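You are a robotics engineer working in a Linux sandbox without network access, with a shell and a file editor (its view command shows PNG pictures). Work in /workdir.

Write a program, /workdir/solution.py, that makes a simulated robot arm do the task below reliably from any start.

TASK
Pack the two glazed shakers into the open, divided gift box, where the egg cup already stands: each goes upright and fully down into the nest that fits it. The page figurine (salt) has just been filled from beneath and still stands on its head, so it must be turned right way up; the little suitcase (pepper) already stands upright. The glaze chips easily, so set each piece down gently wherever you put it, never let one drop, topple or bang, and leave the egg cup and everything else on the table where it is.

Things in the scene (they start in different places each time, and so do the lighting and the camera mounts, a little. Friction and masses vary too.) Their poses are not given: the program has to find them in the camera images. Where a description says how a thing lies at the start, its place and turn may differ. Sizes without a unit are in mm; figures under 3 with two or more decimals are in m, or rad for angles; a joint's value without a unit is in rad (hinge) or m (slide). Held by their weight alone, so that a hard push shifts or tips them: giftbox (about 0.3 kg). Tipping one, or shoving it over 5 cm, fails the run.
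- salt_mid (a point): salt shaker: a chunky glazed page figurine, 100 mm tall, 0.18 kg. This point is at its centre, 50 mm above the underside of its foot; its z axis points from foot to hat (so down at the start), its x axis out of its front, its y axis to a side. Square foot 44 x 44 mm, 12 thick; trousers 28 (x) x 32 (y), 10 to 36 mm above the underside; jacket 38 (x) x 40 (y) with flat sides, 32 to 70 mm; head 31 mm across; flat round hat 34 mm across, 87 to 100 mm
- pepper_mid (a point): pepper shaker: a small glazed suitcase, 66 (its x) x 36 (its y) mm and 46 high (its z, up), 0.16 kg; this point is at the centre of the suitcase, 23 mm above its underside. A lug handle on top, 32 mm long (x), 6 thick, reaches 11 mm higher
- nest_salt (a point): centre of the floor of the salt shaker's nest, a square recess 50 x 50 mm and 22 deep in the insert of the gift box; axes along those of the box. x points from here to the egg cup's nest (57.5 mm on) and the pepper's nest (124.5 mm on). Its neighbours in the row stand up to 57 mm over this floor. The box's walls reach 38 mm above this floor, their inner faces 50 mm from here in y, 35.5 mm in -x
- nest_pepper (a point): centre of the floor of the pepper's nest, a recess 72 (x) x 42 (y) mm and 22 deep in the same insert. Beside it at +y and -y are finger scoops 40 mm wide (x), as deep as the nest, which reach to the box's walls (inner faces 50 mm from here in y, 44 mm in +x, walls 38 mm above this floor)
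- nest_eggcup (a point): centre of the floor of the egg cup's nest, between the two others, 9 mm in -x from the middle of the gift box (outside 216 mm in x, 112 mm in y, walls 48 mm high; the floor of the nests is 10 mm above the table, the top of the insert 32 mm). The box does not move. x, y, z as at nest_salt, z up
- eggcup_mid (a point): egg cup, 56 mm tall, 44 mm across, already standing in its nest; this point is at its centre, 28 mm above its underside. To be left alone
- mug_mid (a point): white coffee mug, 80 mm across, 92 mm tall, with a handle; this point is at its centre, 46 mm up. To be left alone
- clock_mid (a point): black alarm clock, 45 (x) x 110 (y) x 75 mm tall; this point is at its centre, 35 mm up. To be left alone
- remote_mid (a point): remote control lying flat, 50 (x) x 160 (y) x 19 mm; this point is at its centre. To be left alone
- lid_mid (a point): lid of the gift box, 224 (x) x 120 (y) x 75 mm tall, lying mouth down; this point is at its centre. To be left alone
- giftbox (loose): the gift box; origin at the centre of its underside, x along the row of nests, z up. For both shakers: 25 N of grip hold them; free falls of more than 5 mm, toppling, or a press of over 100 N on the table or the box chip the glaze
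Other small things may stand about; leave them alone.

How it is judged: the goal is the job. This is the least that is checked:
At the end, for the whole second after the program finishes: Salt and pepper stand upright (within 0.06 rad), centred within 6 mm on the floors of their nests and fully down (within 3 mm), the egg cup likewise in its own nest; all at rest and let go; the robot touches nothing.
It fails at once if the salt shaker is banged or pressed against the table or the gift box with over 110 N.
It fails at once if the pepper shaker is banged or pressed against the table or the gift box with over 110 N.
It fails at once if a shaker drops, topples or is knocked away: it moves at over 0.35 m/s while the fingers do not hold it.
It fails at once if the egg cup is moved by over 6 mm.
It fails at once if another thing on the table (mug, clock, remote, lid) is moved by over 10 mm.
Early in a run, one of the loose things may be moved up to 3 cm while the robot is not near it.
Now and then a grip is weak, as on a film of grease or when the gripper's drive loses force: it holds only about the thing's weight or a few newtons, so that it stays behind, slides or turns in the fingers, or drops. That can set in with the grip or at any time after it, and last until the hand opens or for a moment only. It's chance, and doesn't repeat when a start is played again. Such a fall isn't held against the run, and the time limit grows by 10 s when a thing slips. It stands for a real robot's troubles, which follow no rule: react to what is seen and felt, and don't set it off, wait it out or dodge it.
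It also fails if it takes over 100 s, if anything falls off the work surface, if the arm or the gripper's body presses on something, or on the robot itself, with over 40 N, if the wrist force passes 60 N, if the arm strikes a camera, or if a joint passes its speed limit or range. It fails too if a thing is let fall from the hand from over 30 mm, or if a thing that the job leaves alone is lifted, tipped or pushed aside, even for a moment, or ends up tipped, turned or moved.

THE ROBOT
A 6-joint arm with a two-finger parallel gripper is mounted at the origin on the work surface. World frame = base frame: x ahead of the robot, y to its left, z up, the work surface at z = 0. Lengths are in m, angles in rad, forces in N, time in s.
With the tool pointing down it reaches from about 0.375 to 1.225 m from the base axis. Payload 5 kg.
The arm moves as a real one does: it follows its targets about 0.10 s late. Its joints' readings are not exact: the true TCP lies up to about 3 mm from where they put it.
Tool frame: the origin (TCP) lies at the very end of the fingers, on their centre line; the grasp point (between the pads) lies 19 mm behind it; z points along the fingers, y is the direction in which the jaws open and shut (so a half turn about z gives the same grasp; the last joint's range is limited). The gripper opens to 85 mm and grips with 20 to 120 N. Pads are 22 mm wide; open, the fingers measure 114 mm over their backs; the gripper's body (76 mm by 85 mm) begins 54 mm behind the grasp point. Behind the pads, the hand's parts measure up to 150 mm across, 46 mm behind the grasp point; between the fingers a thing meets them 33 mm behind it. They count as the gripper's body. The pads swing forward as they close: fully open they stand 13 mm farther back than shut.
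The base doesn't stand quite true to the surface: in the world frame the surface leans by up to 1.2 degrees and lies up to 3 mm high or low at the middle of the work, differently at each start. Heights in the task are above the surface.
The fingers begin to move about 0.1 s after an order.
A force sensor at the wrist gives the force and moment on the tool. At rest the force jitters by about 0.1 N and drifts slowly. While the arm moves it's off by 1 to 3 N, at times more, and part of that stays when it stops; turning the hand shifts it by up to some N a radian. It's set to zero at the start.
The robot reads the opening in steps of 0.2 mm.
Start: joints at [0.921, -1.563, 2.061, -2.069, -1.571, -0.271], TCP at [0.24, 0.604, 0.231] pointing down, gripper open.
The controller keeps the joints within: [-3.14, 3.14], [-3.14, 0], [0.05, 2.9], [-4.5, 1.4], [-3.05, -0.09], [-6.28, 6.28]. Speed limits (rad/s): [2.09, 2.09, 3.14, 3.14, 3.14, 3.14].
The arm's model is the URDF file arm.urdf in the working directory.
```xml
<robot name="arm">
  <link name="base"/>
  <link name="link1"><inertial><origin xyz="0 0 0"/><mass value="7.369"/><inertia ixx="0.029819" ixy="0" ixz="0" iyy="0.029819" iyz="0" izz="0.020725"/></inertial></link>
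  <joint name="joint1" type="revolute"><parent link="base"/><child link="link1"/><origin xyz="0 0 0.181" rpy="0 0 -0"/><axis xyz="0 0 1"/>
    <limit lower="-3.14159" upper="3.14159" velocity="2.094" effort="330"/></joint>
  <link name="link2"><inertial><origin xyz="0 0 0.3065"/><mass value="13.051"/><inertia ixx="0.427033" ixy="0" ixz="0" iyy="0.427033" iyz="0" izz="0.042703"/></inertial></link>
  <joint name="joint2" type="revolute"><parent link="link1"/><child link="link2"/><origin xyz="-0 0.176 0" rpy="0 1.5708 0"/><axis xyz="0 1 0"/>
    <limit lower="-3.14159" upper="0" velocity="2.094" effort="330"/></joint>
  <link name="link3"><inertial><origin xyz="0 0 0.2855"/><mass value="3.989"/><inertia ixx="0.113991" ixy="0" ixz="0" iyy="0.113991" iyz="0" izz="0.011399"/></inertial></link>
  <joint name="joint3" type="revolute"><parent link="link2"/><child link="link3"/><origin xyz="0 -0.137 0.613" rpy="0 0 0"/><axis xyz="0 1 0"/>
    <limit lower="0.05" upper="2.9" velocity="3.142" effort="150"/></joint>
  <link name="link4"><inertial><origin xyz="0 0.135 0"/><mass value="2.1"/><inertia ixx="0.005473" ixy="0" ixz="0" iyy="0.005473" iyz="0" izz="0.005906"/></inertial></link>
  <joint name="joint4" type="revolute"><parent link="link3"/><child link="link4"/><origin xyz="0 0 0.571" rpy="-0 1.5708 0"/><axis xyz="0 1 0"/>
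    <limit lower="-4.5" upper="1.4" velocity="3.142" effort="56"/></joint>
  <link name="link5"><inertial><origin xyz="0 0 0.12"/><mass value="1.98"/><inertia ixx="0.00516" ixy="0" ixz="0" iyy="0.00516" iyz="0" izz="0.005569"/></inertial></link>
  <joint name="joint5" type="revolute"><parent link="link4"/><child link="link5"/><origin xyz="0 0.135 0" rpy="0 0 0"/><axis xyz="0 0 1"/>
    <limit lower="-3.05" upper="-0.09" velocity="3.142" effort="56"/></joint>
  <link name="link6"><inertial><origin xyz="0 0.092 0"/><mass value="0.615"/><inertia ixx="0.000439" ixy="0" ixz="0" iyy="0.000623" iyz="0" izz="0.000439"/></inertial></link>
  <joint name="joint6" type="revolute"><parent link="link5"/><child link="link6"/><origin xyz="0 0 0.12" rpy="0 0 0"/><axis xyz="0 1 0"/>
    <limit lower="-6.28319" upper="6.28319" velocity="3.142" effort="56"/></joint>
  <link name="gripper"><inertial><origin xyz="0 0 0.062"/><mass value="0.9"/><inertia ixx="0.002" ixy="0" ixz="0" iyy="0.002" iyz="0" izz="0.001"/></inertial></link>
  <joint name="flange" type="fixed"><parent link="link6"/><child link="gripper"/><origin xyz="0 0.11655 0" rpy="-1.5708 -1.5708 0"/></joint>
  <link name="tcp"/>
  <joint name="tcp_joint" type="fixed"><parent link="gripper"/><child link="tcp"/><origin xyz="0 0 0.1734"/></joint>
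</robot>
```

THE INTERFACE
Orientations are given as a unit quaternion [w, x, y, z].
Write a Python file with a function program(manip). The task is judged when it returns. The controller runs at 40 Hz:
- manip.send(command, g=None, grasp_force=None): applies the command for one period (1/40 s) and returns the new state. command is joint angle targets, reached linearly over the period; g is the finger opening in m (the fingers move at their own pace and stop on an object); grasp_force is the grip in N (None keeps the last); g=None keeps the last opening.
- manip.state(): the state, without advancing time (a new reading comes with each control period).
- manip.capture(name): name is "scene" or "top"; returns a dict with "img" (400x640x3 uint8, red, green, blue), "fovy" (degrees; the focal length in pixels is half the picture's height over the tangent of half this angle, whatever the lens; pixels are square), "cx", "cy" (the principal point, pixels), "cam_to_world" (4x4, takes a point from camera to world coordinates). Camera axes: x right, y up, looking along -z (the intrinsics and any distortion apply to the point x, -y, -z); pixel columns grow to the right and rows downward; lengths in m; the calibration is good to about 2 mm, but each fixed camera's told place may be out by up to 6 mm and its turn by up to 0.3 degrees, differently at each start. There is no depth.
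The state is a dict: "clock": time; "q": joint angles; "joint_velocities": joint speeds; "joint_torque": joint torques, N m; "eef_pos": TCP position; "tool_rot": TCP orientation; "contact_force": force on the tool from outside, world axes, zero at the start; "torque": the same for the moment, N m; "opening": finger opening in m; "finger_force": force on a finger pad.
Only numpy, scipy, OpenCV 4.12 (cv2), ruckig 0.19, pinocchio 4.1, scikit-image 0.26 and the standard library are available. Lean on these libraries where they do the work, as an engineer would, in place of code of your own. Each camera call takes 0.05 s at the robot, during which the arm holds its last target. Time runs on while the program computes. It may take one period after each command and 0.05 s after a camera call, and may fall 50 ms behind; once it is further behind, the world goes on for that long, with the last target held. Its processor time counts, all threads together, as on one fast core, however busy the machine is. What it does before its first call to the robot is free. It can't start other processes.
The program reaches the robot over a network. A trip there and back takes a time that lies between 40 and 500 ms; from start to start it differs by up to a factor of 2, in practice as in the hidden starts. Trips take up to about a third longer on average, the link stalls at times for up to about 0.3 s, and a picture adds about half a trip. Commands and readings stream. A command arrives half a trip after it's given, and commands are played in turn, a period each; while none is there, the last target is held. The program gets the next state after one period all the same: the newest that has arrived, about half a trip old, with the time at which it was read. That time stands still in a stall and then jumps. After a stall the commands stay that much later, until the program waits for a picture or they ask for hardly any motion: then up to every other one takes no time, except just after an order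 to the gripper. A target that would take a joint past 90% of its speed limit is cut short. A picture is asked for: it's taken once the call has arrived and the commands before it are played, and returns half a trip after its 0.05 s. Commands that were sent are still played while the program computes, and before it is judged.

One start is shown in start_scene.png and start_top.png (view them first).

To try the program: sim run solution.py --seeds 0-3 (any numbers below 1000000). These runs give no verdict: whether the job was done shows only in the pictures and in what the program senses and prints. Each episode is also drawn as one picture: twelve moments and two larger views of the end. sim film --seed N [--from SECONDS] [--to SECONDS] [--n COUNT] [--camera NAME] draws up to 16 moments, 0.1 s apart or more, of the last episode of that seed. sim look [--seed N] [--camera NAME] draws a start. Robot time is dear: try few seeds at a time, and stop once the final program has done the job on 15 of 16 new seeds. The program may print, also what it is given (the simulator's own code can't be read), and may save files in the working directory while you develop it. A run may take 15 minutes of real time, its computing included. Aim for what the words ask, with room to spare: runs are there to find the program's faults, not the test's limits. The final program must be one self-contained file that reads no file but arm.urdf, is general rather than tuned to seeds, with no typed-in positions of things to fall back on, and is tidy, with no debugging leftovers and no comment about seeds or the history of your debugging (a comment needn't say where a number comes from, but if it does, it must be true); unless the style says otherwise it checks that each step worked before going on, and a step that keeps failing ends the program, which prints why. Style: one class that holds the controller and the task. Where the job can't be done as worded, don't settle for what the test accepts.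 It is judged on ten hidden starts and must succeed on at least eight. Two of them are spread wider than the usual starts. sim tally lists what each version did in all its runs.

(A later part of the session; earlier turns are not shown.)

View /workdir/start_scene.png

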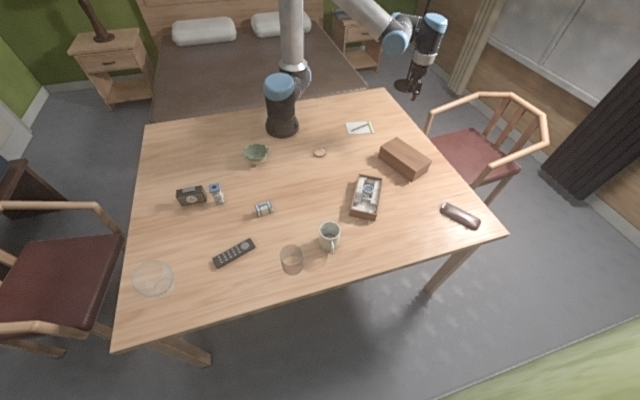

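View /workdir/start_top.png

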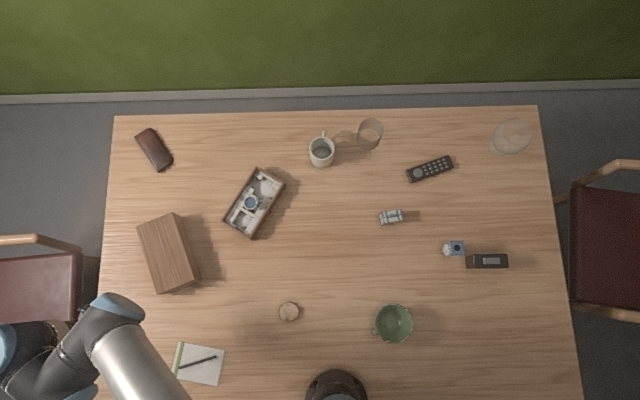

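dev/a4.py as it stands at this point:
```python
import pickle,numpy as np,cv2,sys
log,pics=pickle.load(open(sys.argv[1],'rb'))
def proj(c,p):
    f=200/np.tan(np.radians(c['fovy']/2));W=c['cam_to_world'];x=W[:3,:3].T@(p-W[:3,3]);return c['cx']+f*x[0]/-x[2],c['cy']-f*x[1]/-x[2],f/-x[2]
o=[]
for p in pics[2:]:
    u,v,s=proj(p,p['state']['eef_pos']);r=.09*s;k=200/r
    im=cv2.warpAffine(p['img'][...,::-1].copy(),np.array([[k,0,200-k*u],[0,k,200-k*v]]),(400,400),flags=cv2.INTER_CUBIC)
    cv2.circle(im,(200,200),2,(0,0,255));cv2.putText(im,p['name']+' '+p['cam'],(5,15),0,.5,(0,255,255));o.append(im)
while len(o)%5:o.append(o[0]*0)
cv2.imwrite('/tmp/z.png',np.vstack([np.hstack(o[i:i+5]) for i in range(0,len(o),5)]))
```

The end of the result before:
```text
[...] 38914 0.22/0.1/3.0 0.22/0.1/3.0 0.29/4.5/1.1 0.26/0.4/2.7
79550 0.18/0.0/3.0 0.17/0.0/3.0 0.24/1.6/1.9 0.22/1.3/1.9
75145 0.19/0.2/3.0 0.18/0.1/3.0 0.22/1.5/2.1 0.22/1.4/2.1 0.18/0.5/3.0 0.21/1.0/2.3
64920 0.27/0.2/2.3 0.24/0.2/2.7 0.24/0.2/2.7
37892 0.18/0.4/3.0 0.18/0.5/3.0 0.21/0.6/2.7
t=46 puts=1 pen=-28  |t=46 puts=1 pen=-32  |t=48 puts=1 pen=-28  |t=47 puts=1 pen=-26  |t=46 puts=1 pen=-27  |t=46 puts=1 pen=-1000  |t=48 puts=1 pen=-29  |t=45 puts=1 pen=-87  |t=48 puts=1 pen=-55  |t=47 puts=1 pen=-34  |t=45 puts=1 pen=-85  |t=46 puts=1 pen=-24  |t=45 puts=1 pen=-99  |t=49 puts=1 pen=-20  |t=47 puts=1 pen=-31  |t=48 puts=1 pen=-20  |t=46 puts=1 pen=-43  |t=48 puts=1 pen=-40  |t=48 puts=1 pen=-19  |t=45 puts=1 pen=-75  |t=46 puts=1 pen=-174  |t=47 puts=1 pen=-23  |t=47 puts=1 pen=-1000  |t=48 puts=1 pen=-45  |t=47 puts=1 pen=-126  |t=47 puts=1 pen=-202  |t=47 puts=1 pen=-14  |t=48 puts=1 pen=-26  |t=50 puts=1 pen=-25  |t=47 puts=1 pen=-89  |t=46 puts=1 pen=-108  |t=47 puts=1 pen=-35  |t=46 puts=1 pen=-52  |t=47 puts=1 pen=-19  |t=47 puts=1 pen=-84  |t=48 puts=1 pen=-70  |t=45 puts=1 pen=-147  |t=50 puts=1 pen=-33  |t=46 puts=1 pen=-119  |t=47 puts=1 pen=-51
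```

```bash
cd /workdir && sim run solution.py --seeds 100-103; sim tally | tail -2
```

```text
seed 100: ran (44.93 s, 3.0 s of it while the program computed)
  peaks (forces smoothed over 0.04 s; joint_speed as a share of its limit): {'wrist_N': 22.55, 'joint_speed': 0.73}
  printed:
      3.8 s  the box is at [0.568 0.277 0.   ]
      3.8 s  the salt is at [ 0.562 -0.044  0.05 ]
      3.8 s  the pepper is at [ 0.454 -0.426  0.023]
     13.5 s  the salt is set down on the table
     26.4 s  the salt is in its nest
     29.2 s  the pepper has moved by 21 mm
     40.9 s  the pepper is in its nest
     43.3 s  both shakers are packed
seed 101: ran (45.6 s, 2.48 s of it while the program computed)
  peaks (forces smoothed over 0.04 s; joint_speed as a share of its limit): {'wrist_N': 22.24, 'joint_speed': 0.74}
  printed:
      3.7 s  the box is at [0.574 0.105 0.   ]
      3.7 s  the salt is at [ 0.595 -0.206  0.05 ]
      3.7 s  the pepper is at [ 0.401 -0.396  0.023]
      5.9 s  the salt has moved by 29 mm
     14.9 s  the salt is set down on the table
     28.5 s  the salt is in its nest
     41.8 s  the pepper is in its nest
     44.1 s  both shakers are packed
seed 102: ran (46.43 s, 3.32 s of it while the program computed)
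  peaks (forces smoothed over 0.04 s; joint_speed as a share of its limit): {'wrist_N': 21.03, 'joint_speed': 0.73}
  printed:
      3.9 s  the box is at [0.48  0.203 0.   ]
      3.9 s  the salt is at [ 0.526 -0.278  0.05 ]
      3.9 s  the pepper is at [ 0.601 -0.124  0.023]
      6.8 s  the salt has moved by 22 mm
     16.4 s  the salt is set down on the table
     30.3 s  the salt is in its nest
     42.8 s  the pepper is in its nest
     44.9 s  both shakers are packed
seed 103: ran (47.75 s, 3.82 s of it while the program computed)
  peaks (forces smoothed over 0.04 s; joint_speed as a share of its limit): {'wrist_N': 18.26, 'joint_speed': 0.73}
  printed:
      3.8 s  the box is at [0.517 0.275 0.   ]
      3.8 s  the salt is at [ 0.486 -0.197  0.05 ]
      3.8 s  the pepper is at [ 0.661 -0.099  0.023]
     15.4 s  the salt is set down on the table
     29.0 s  the salt is in its nest
     31.1 s  the pepper has moved by 26 mm
     43.6 s  the pepper is in its nest
     46.0 s  both shakers are packed
seed 100 drawn, picture: /workdir/pics/film_38_100.png
seed 101 drawn, picture: /workdir/pics/film_38_101.png
seed 102 drawn, picture: /workdir/pics/film_38_102.png
seed 103 drawn, picture: /workdir/pics/film_38_103.png
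4 run
version 10, dev/logged.py: 4 runs, on seeds 19-22; peak wrist force 21 N, highest fall 52 mm, largest shift of a thing to be left alone 10 mm
version 11, solution.py as it stands: 4 runs, on seeds 100-103; peak wrist force 23 N, highest fall 0 mm, largest shift of a thing to be left alone 0 mm
```

```bash
cd /workdir && cat > dev/ends.py <<'E'
import cv2,sys,glob,numpy as np
o=[]
for s in sys.argv[1:]:
    im=cv2.imread(sorted(glob.glob(f'/workdir/pics/film_*_{s}.png'))[-1])[675:]
    a=cv2.resize(im[120:400,90:370],(470,470),interpolation=cv2.INTER_CUBIC);b=cv2.resize(im[130:290,840:1000],(470,470),interpolation=cv2.INTER_CUBIC)
    cv2.putText(a,s,(5,20),0,.7,(0,255,255),2);o.append(np.vstack([a,b]))
cv2.imwrite('/tmp/z.png',np.hstack(o))
E
python dev/ends.py 100 101 102 103
```

View /tmp/z.png

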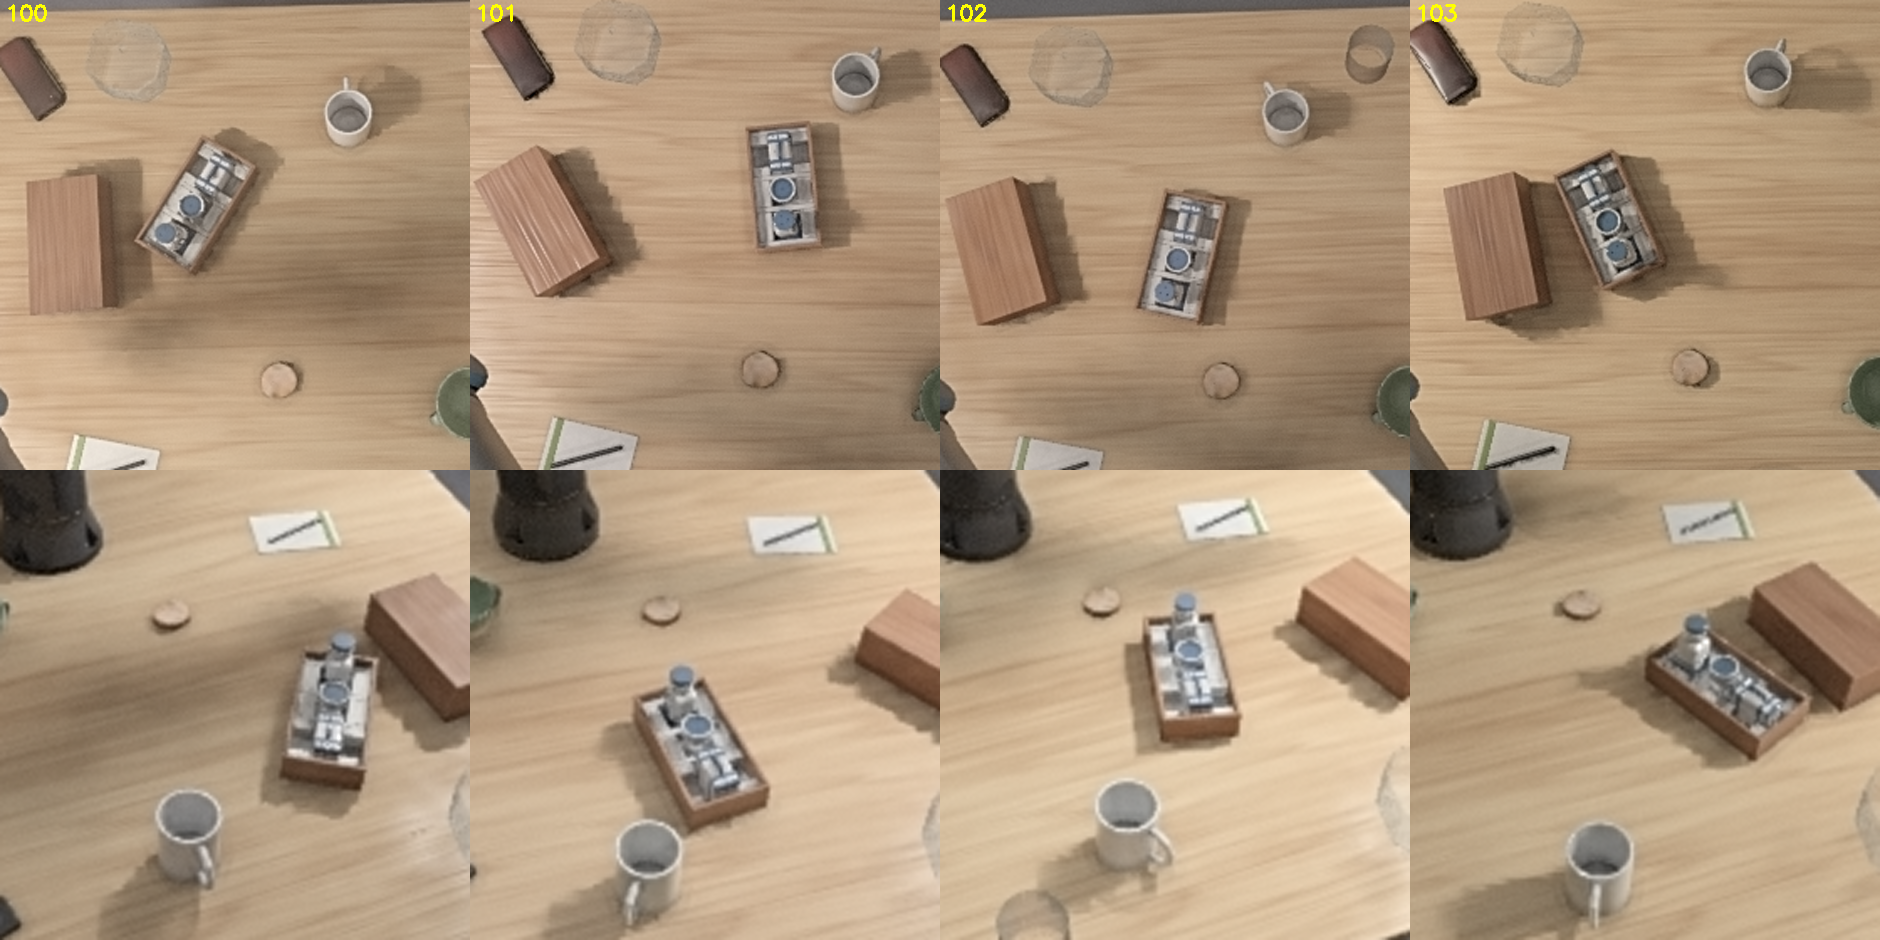

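```bash
cd /workdir && sim run solution.py --seeds 104-107; sim tally | tail -1; python dev/ends.py 104 105 106 107
```

View /tmp/z.png

```text
seed 104: ran (43.4 s, 2.7 s of it while the program computed)
  peaks (forces smoothed over 0.04 s; joint_speed as a share of its limit): {'wrist_N': 18.44, 'joint_speed': 0.74}
  printed:
      3.8 s  the box is at [0.531 0.167 0.   ]
      3.8 s  the salt is at [ 0.526 -0.194  0.05 ]
      3.8 s  the pepper is at [ 0.43  -0.197  0.023]
     13.6 s  the salt is set down on the table
     26.8 s  the salt is in its nest
     29.0 s  the pepper has moved by 22 mm
     39.6 s  the pepper is in its nest
     41.9 s  both shakers are packed
seed 105: ran (47.0 s, 2.84 s of it while the program computed)
  peaks (forces smoothed over 0.04 s; joint_speed as a share of its limit): {'wrist_N': 20.26, 'joint_speed': 0.73}
  printed:
      3.9 s  the box is at [0.469 0.165 0.   ]
      3.9 s  the salt is at [ 0.491 -0.404  0.05 ]
      3.9 s  the pepper is at [ 0.689 -0.094  0.023]
     15.7 s  the salt is set down on the table
     29.5 s  the salt is in its nest
     31.9 s  the pepper has moved by 16 mm
     43.2 s  the pepper is in its nest
     45.5 s  both shakers are packed
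seed 106: ran (46.33 s, 2.9 s of it while the program computed)
  peaks (forces smoothed over 0.04 s; joint_speed as a share of its limit): {'wrist_N': 17.01, 'joint_speed': 0.74}
  printed:
      4.2 s  the box is at [0.628 0.219 0.   ]
      4.2 s  the salt is at [ 0.659 -0.143  0.05 ]
      4.2 s  the pepper is at [ 0.377 -0.249  0.023]
     14.9 s  the salt is set down on the table
     28.2 s  the salt is in its nest
     31.4 s  the pepper has moved by 24 mm
     42.3 s  the pepper is in its nest
     44.8 s  both shakers are packed
seed 107: ran (47.92 s, 2.87 s of it while the program computed)
  peaks (forces smoothed over 0.04 s; joint_speed as a share of its limit): {'wrist_N': 23.46, 'joint_speed': 0.74}
  printed:
      4.4 s  the box is at [0.501 0.17  0.   ]
      4.4 s  the salt is at [ 0.506 -0.153  0.05 ]
      4.4 s  the pepper is at [ 0.414 -0.352  0.023]
      7.1 s  the salt has moved by 21 mm
     16.6 s  the salt is set down on the table
     30.9 s  the salt is in its nest
     44.0 s  the pepper is in its nest
     46.4 s  both shakers are packed
seed 104 drawn, picture: /workdir/pics/film_42_104.png
seed 105 drawn, picture: /workdir/pics/film_42_105.png
seed 106 drawn, picture: /workdir/pics/film_42_106.png
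seed 107 drawn, picture: /workdir/pics/film_42_107.png
4 run
version 11, solution.py as it stands: 8 runs, on seeds 100-107; peak wrist force 24 N, highest fall 0 mm, largest shift of a thing to be left alone 0 mm
```

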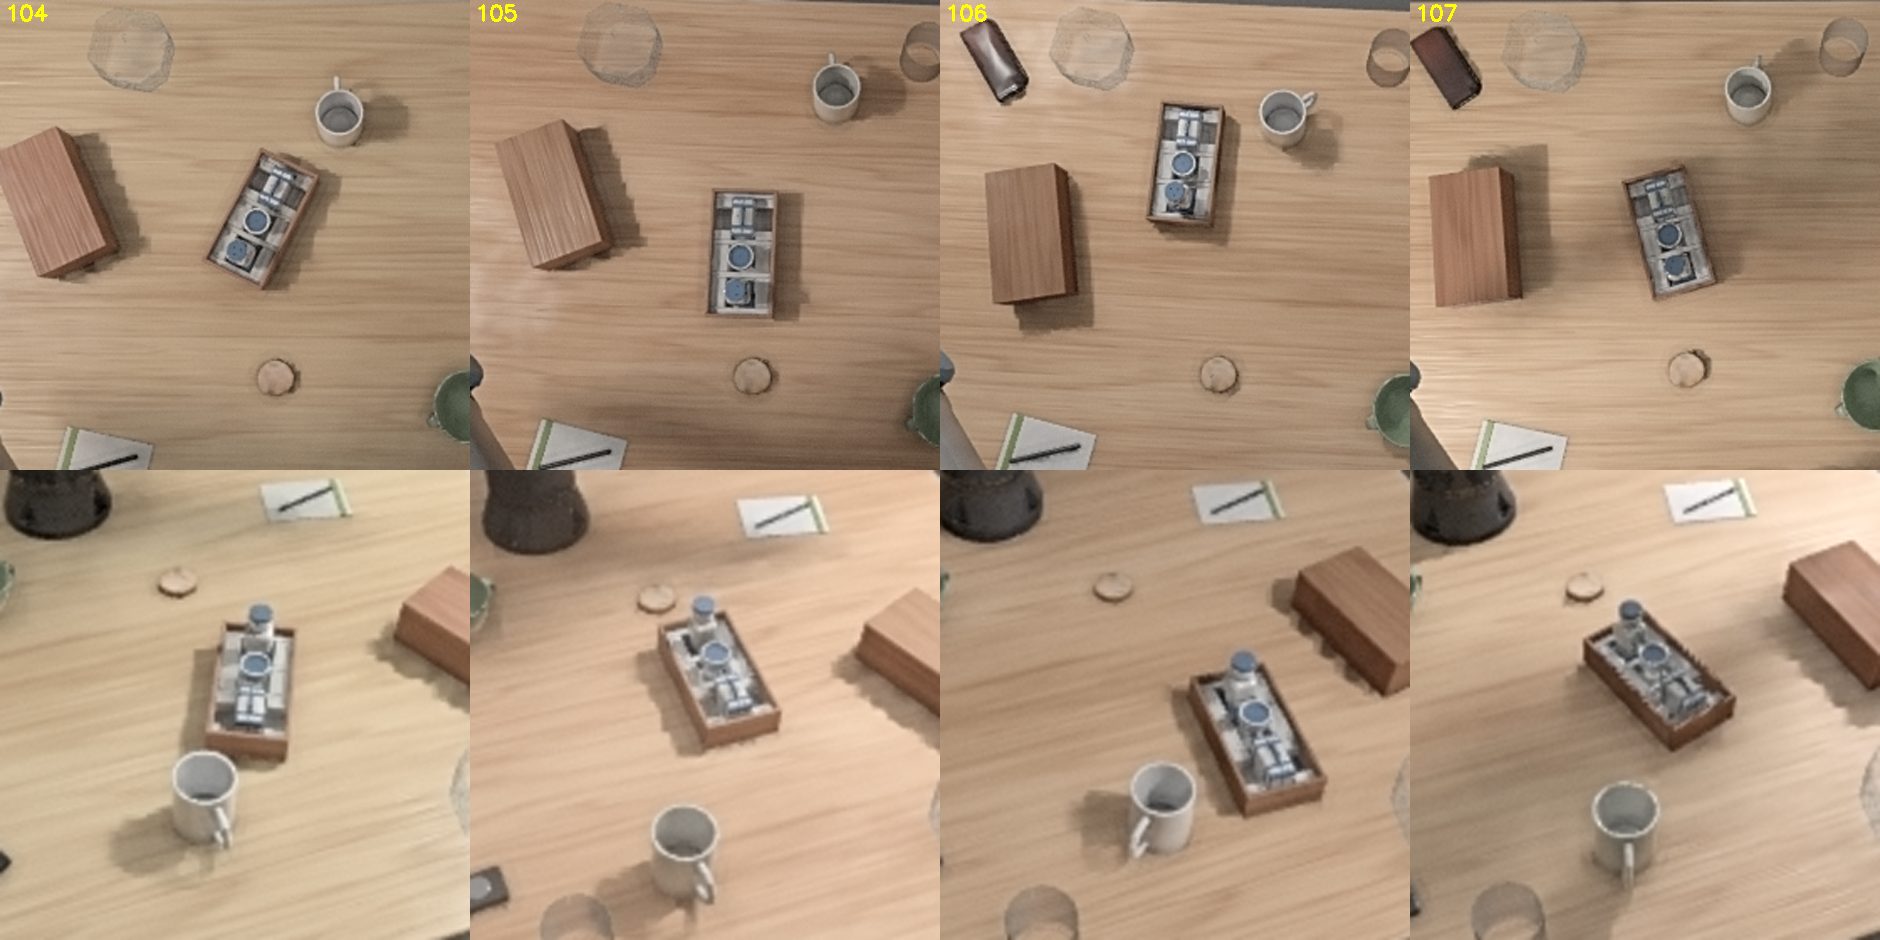

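```bash
cd /workdir && sim run solution.py --seeds 108-111; sim tally | tail -1; python dev/ends.py 108 109 110 111
```

View /tmp/z.png

```text
seed 108: ran (49.36 s, 2.79 s of it while the program computed)
  peaks (forces smoothed over 0.04 s; joint_speed as a share of its limit): {'wrist_N': 19.96, 'joint_speed': 0.75}
  printed:
      4.1 s  the box is at [0.59  0.101 0.   ]
      4.1 s  the salt is at [ 0.373 -0.362  0.05 ]
      4.1 s  the pepper is at [ 0.511 -0.181  0.023]
      8.1 s  the salt has moved by 25 mm
     17.7 s  the salt is set down on the table
     31.8 s  the salt is in its nest
     45.4 s  the pepper is in its nest
     47.8 s  both shakers are packed
seed 109: ran (44.69 s, 3.0 s of it while the program computed)
  peaks (forces smoothed over 0.04 s; joint_speed as a share of its limit): {'wrist_N': 26.88, 'joint_speed': 0.74}
  printed:
      3.7 s  the box is at [0.472 0.232 0.   ]
      3.7 s  the salt is at [ 0.515 -0.109  0.05 ]
      3.7 s  the pepper is at [ 0.457 -0.194  0.023]
     14.2 s  the salt is set down on the table
     27.2 s  the salt is in its nest
     30.1 s  the pepper has moved by 29 mm
     40.7 s  the pepper is in its nest
     43.2 s  both shakers are packed
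seed 110: ran (44.83 s, 2.59 s of it while the program computed)
  peaks (forces smoothed over 0.04 s; joint_speed as a share of its limit): {'wrist_N': 12.24, 'joint_speed': 0.73}
  printed:
      3.6 s  the box is at [0.576 0.289 0.   ]
      3.6 s  the salt is at [ 0.543 -0.096  0.05 ]
      3.6 s  the pepper is at [ 0.546 -0.389  0.023]
     13.8 s  the salt is set down on the table
     26.5 s  the salt is in its nest
     29.5 s  the pepper has moved by 23 mm
     40.7 s  the pepper is in its nest
     43.3 s  both shakers are packed
seed 111: ran (52.09 s, 3.6 s of it while the program computed)
  peaks (forces smoothed over 0.04 s; joint_speed as a share of its limit): {'wrist_N': 20.65, 'joint_speed': 0.73}
  printed:
      4.3 s  the box is at [0.526 0.166 0.   ]
      4.3 s  the salt is at [ 0.664 -0.241  0.05 ]
      4.3 s  the pepper is at [ 0.424 -0.247  0.023]
     13.8 s  the salt does not land where it should
     18.9 s  the salt is set down on the table
     33.2 s  the salt is in its nest
     35.7 s  the pepper has moved by 26 mm
     48.1 s  the pepper is in its nest
     50.6 s  both shakers are packed
seed 108 drawn, picture: /workdir/pics/film_46_108.png
seed 109 drawn, picture: /workdir/pics/film_46_109.png
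seed 110 drawn, picture: /workdir/pics/film_46_110.png
seed 111 drawn, picture: /workdir/pics/film_46_111.png
4 run
version 11, solution.py as it stands: 12 runs, on seeds 100-111; peak wrist force 27 N, highest fall 0 mm, largest shift of a thing to be left alone 0 mm
```

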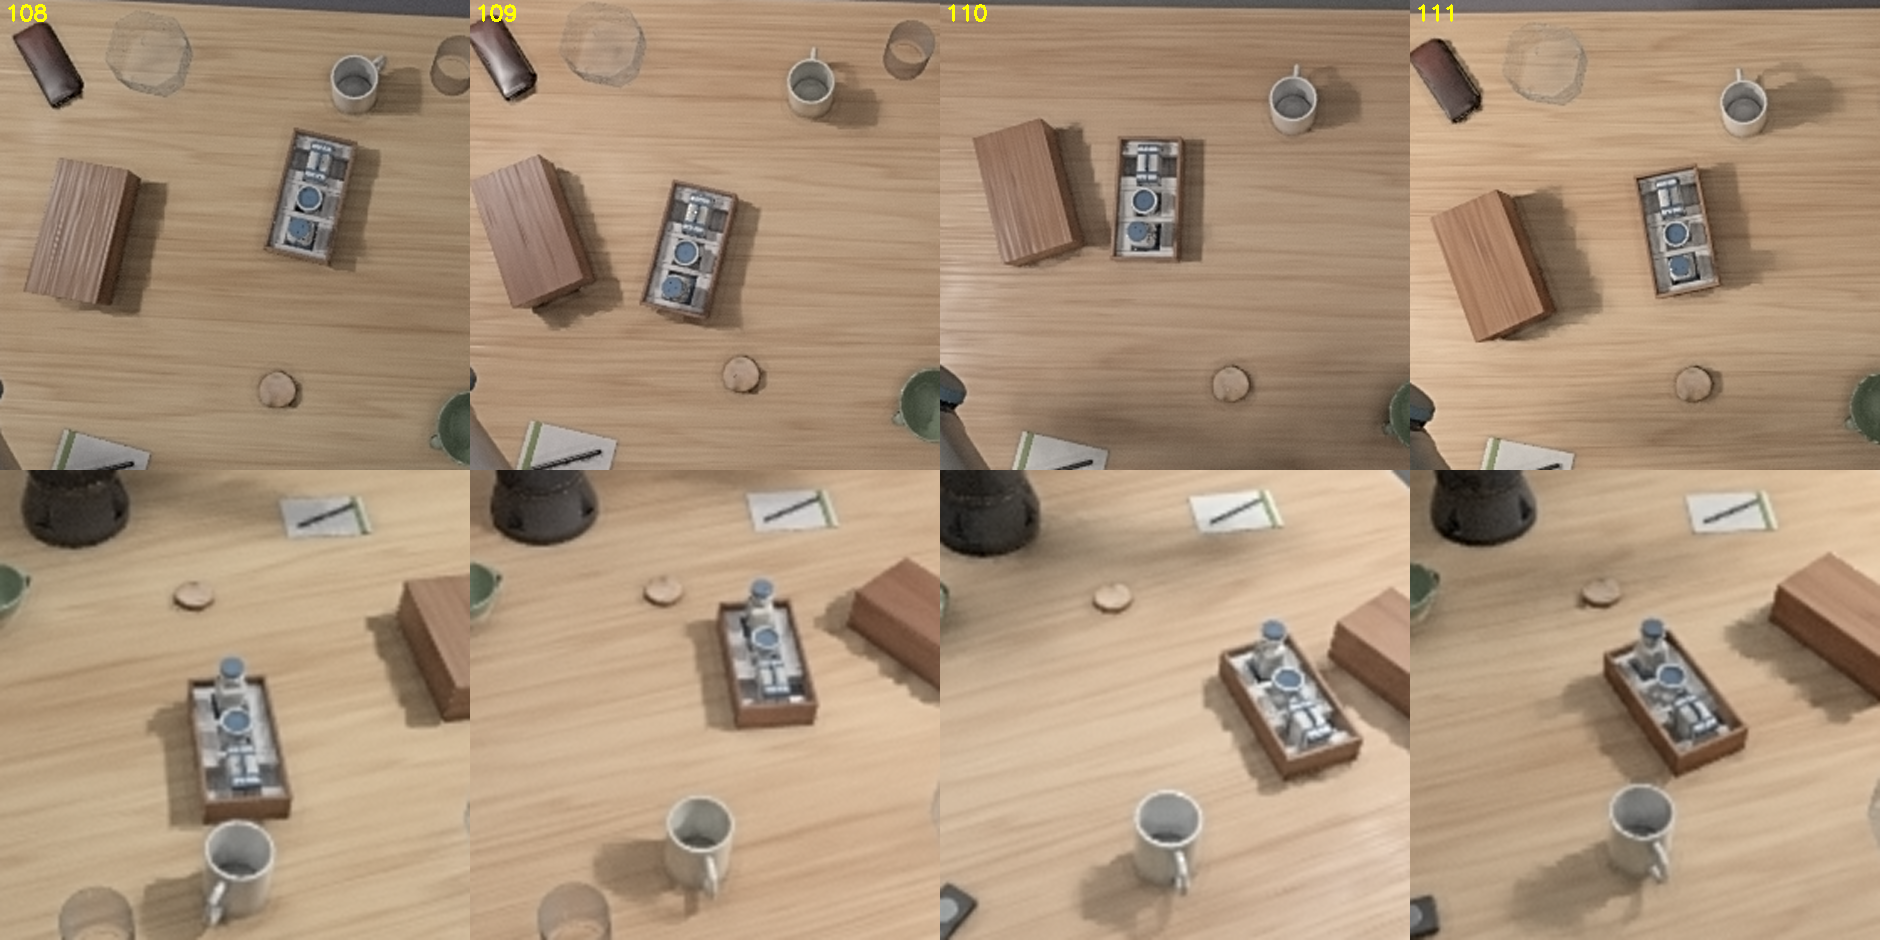

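```bash
cd /workdir && sim run solution.py --seeds 112-115; sim tally; python dev/ends.py 112 113 114 115
```

View /tmp/z.png

```text
seed 112: ran (51.18 s, 3.03 s of it while the program computed)
  peaks (forces smoothed over 0.04 s; joint_speed as a share of its limit): {'wrist_N': 22.45, 'joint_speed': 0.73}
  printed:
      4.2 s  the box is at [0.56  0.178 0.   ]
      4.2 s  the salt is at [ 0.55  -0.329  0.05 ]
      4.2 s  the pepper is at [ 0.591 -0.085  0.023]
     16.5 s  the salt is set down on the table
     32.1 s  the salt is in its nest
     34.6 s  the pepper has moved by 29 mm
     47.0 s  the pepper is in its nest
     49.7 s  both shakers are packed
seed 113: ran (44.7 s, 2.79 s of it while the program computed)
  peaks (forces smoothed over 0.04 s; joint_speed as a share of its limit): {'wrist_N': 21.65, 'joint_speed': 0.73}
  printed:
      4.0 s  the box is at [0.519 0.174 0.   ]
      4.0 s  the salt is at [ 0.404 -0.385  0.05 ]
      4.0 s  the pepper is at [ 0.519 -0.21   0.023]
     13.9 s  the salt is set down on the table
     27.1 s  the salt is in its nest
     29.5 s  the pepper has moved by 24 mm
     41.0 s  the pepper is in its nest
     43.2 s  both shakers are packed
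seed 114: ran (49.39 s, 2.93 s of it while the program computed)
  peaks (forces smoothed over 0.04 s; joint_speed as a share of its limit): {'wrist_N': 23.55, 'joint_speed': 0.74}
  printed:
      4.1 s  the box is at [0.532 0.203 0.   ]
      4.1 s  the salt is at [ 0.38  -0.453  0.05 ]
      4.1 s  the pepper is at [ 0.587 -0.234  0.023]
     16.1 s  the salt is set down on the table
     30.4 s  the salt is in its nest
     33.4 s  the pepper has moved by 25 mm
     45.2 s  the pepper is in its nest
     47.8 s  both shakers are packed
seed 115: ran (47.83 s, 2.96 s of it while the program computed)
  peaks (forces smoothed over 0.04 s; joint_speed as a share of its limit): {'wrist_N': 18.97, 'joint_speed': 0.74}
  printed:
      4.2 s  the box is at [0.534 0.132 0.   ]
      4.2 s  the salt is at [ 0.663 -0.266  0.05 ]
      4.2 s  the pepper is at [ 0.364 -0.36   0.023]
     15.7 s  the salt is set down on the table
     29.4 s  the salt is in its nest
     32.1 s  the pepper has moved by 17 mm
     43.9 s  the pepper is in its nest
     46.1 s  both shakers are packed
seed 112 drawn, picture: /workdir/pics/film_50_112.png
seed 113 drawn, picture: /workdir/pics/film_50_113.png
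seed 114 drawn, picture: /workdir/pics/film_50_114.png
seed 115 drawn, picture: /workdir/pics/film_50_115.png
4 run
version 1, dev/grab.py: 2 runs, on seeds 0-1; peak wrist force 0 N, highest fall 0 mm, largest shift of a thing to be left alone 0 mm
version 2, dev/explore.py: 1 runs, on seeds 0; peak wrist force 61 N, highest fall 0 mm, largest shift of a thing to be left alone 0 mm
version 3, dev/explore.py: 1 runs, on seeds 0; peak wrist force 11 N, highest fall 0 mm, largest shift of a thing to be left alone 0 mm
version 4, dev/logged.py: 1 runs, on seeds 0; peak wrist force 20 N, highest fall 4 mm, largest shift of a thing to be left alone 1 mm
version 5, dev/logged.py: 4 runs, on seeds 1-4; peak wrist force 41 N, highest fall 0 mm, largest shift of a thing to be left alone 15 mm
version 6, dev/logged.py: 8 runs, on seeds 5-12; peak wrist force 8 N, highest fall 0 mm, largest shift of a thing to be left alone 7 mm
version 7, dev/logged.py: 4 runs, on seeds 0-3; peak wrist force 23 N, highest fall 0 mm, largest shift of a thing to be left alone 0 mm
version 8, dev/logged.py: 6 runs, on seeds 13-18; peak wrist force 64 N, highest fall 54 mm, largest shift of a thing to be left alone 4 mm
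version 9, dev/logged.py: 3 runs, on seeds 13-15; peak wrist force 30 N, highest fall 58 mm, largest shift of a thing to be left alone 0 mm
version 10, dev/logged.py: 4 runs, on seeds 19-22; peak wrist force 21 N, highest fall 52 mm, largest shift of a thing to be left alone 10 mm
version 11, solution.py as it stands: 16 runs, on seeds 100-115; peak wrist force 27 N, highest fall 0 mm, largest shift of a thing to be left alone 0 mm
```

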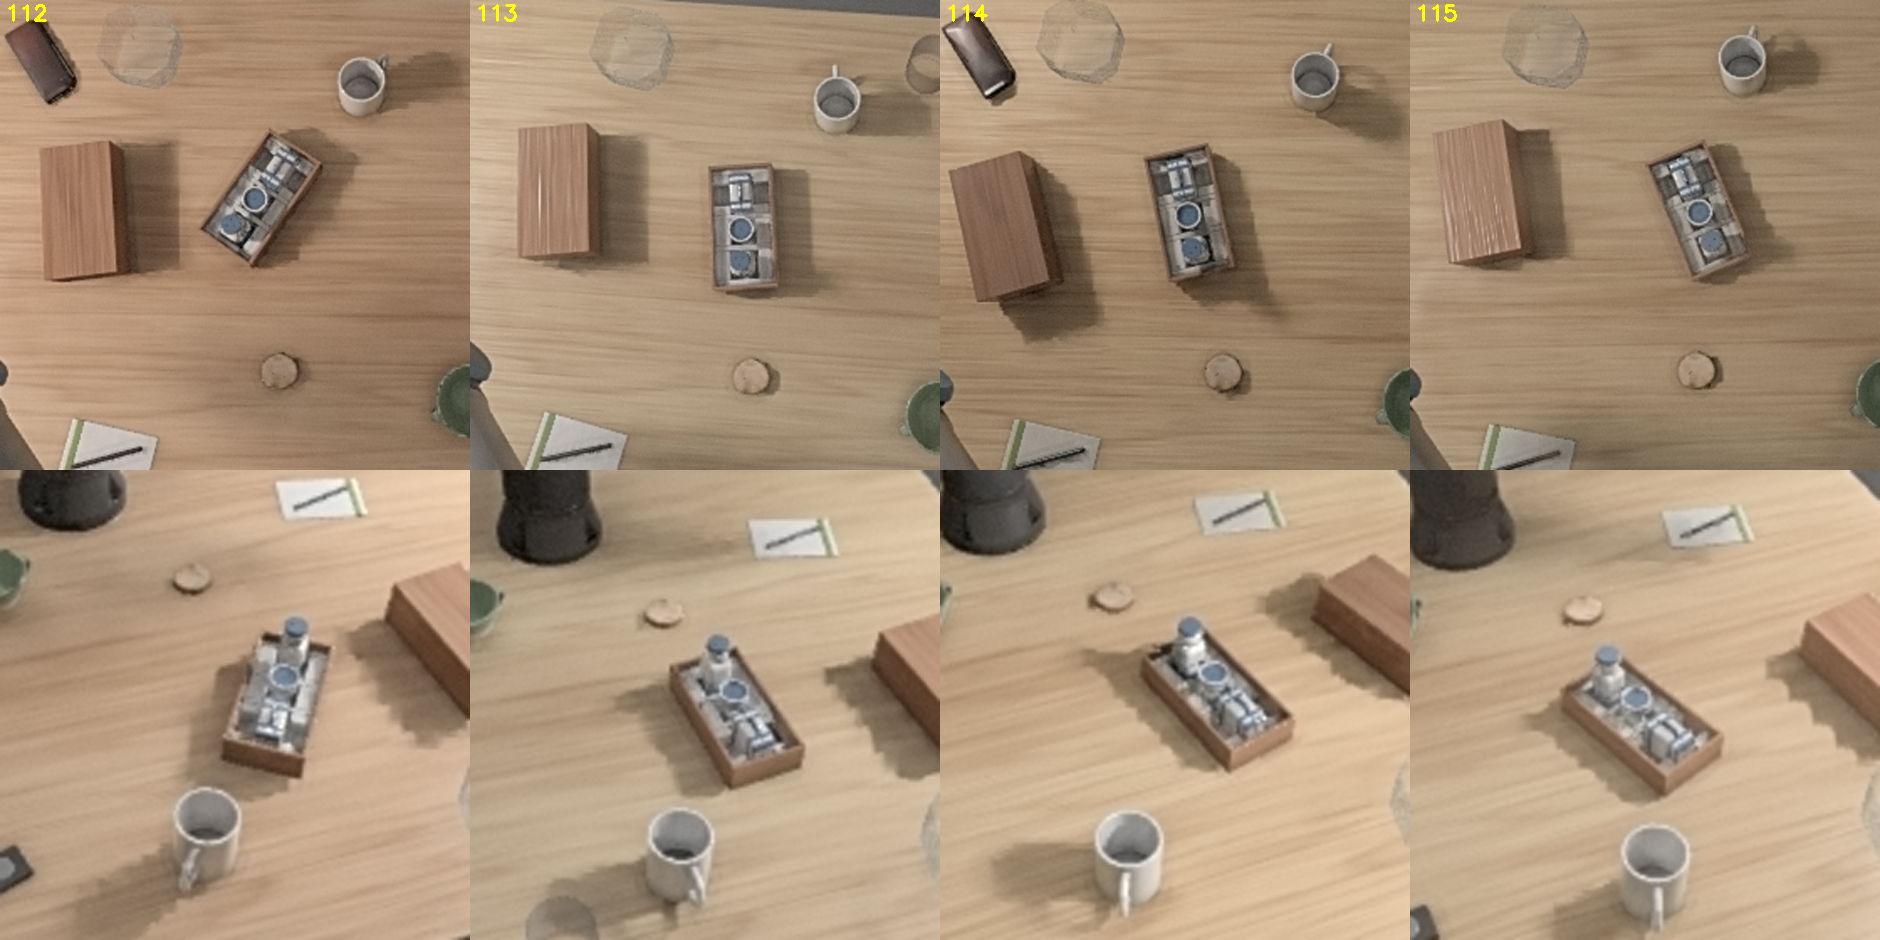

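```bash
cd /workdir && grep -niE "seed|debug|pickle|open\(|TODO" solution.py; grep -c "^class " solution.py; grep -n "self.say\|print(" solution.py | cut -c1-130
```

```text
1
588:        print(f"{self.state['clock']:5.1f} s  {text}")
724:                self.say("the hand has met something unexpected")
892:            self.say(f"the {name} is at {self.where[name][:3, 3].round(3)}")
1015:        self.say(f"the {name} is in its nest" if name in self.packed else f"the {name} is at {T[:3, 3].round(3)}")
1236:                self.say(f"the {name} is not seen clearly where it was")
1246:            self.say(f"the {name} has moved by {distance / MM:.0f} mm")
1254:            self.say(f"the grip on the {name} is poor")
1282:            self.say(f"the {grip.name} has slipped in the fingers")
1309:            self.say(f"the {self.grip.name} has met the rim of its nest")
1325:            self.say(f"the {grip.name} does not land where it should")
1332:        self.say(f"the {grip.name} is {'in its nest' if grip.fits else 'set down on the table'}")
1343:                self.say(f"the {name} has slipped out of the hand")
1356:                self.say(f"the {name} does not sit in its nest")
1367:                return self.say("both shakers are packed")
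```

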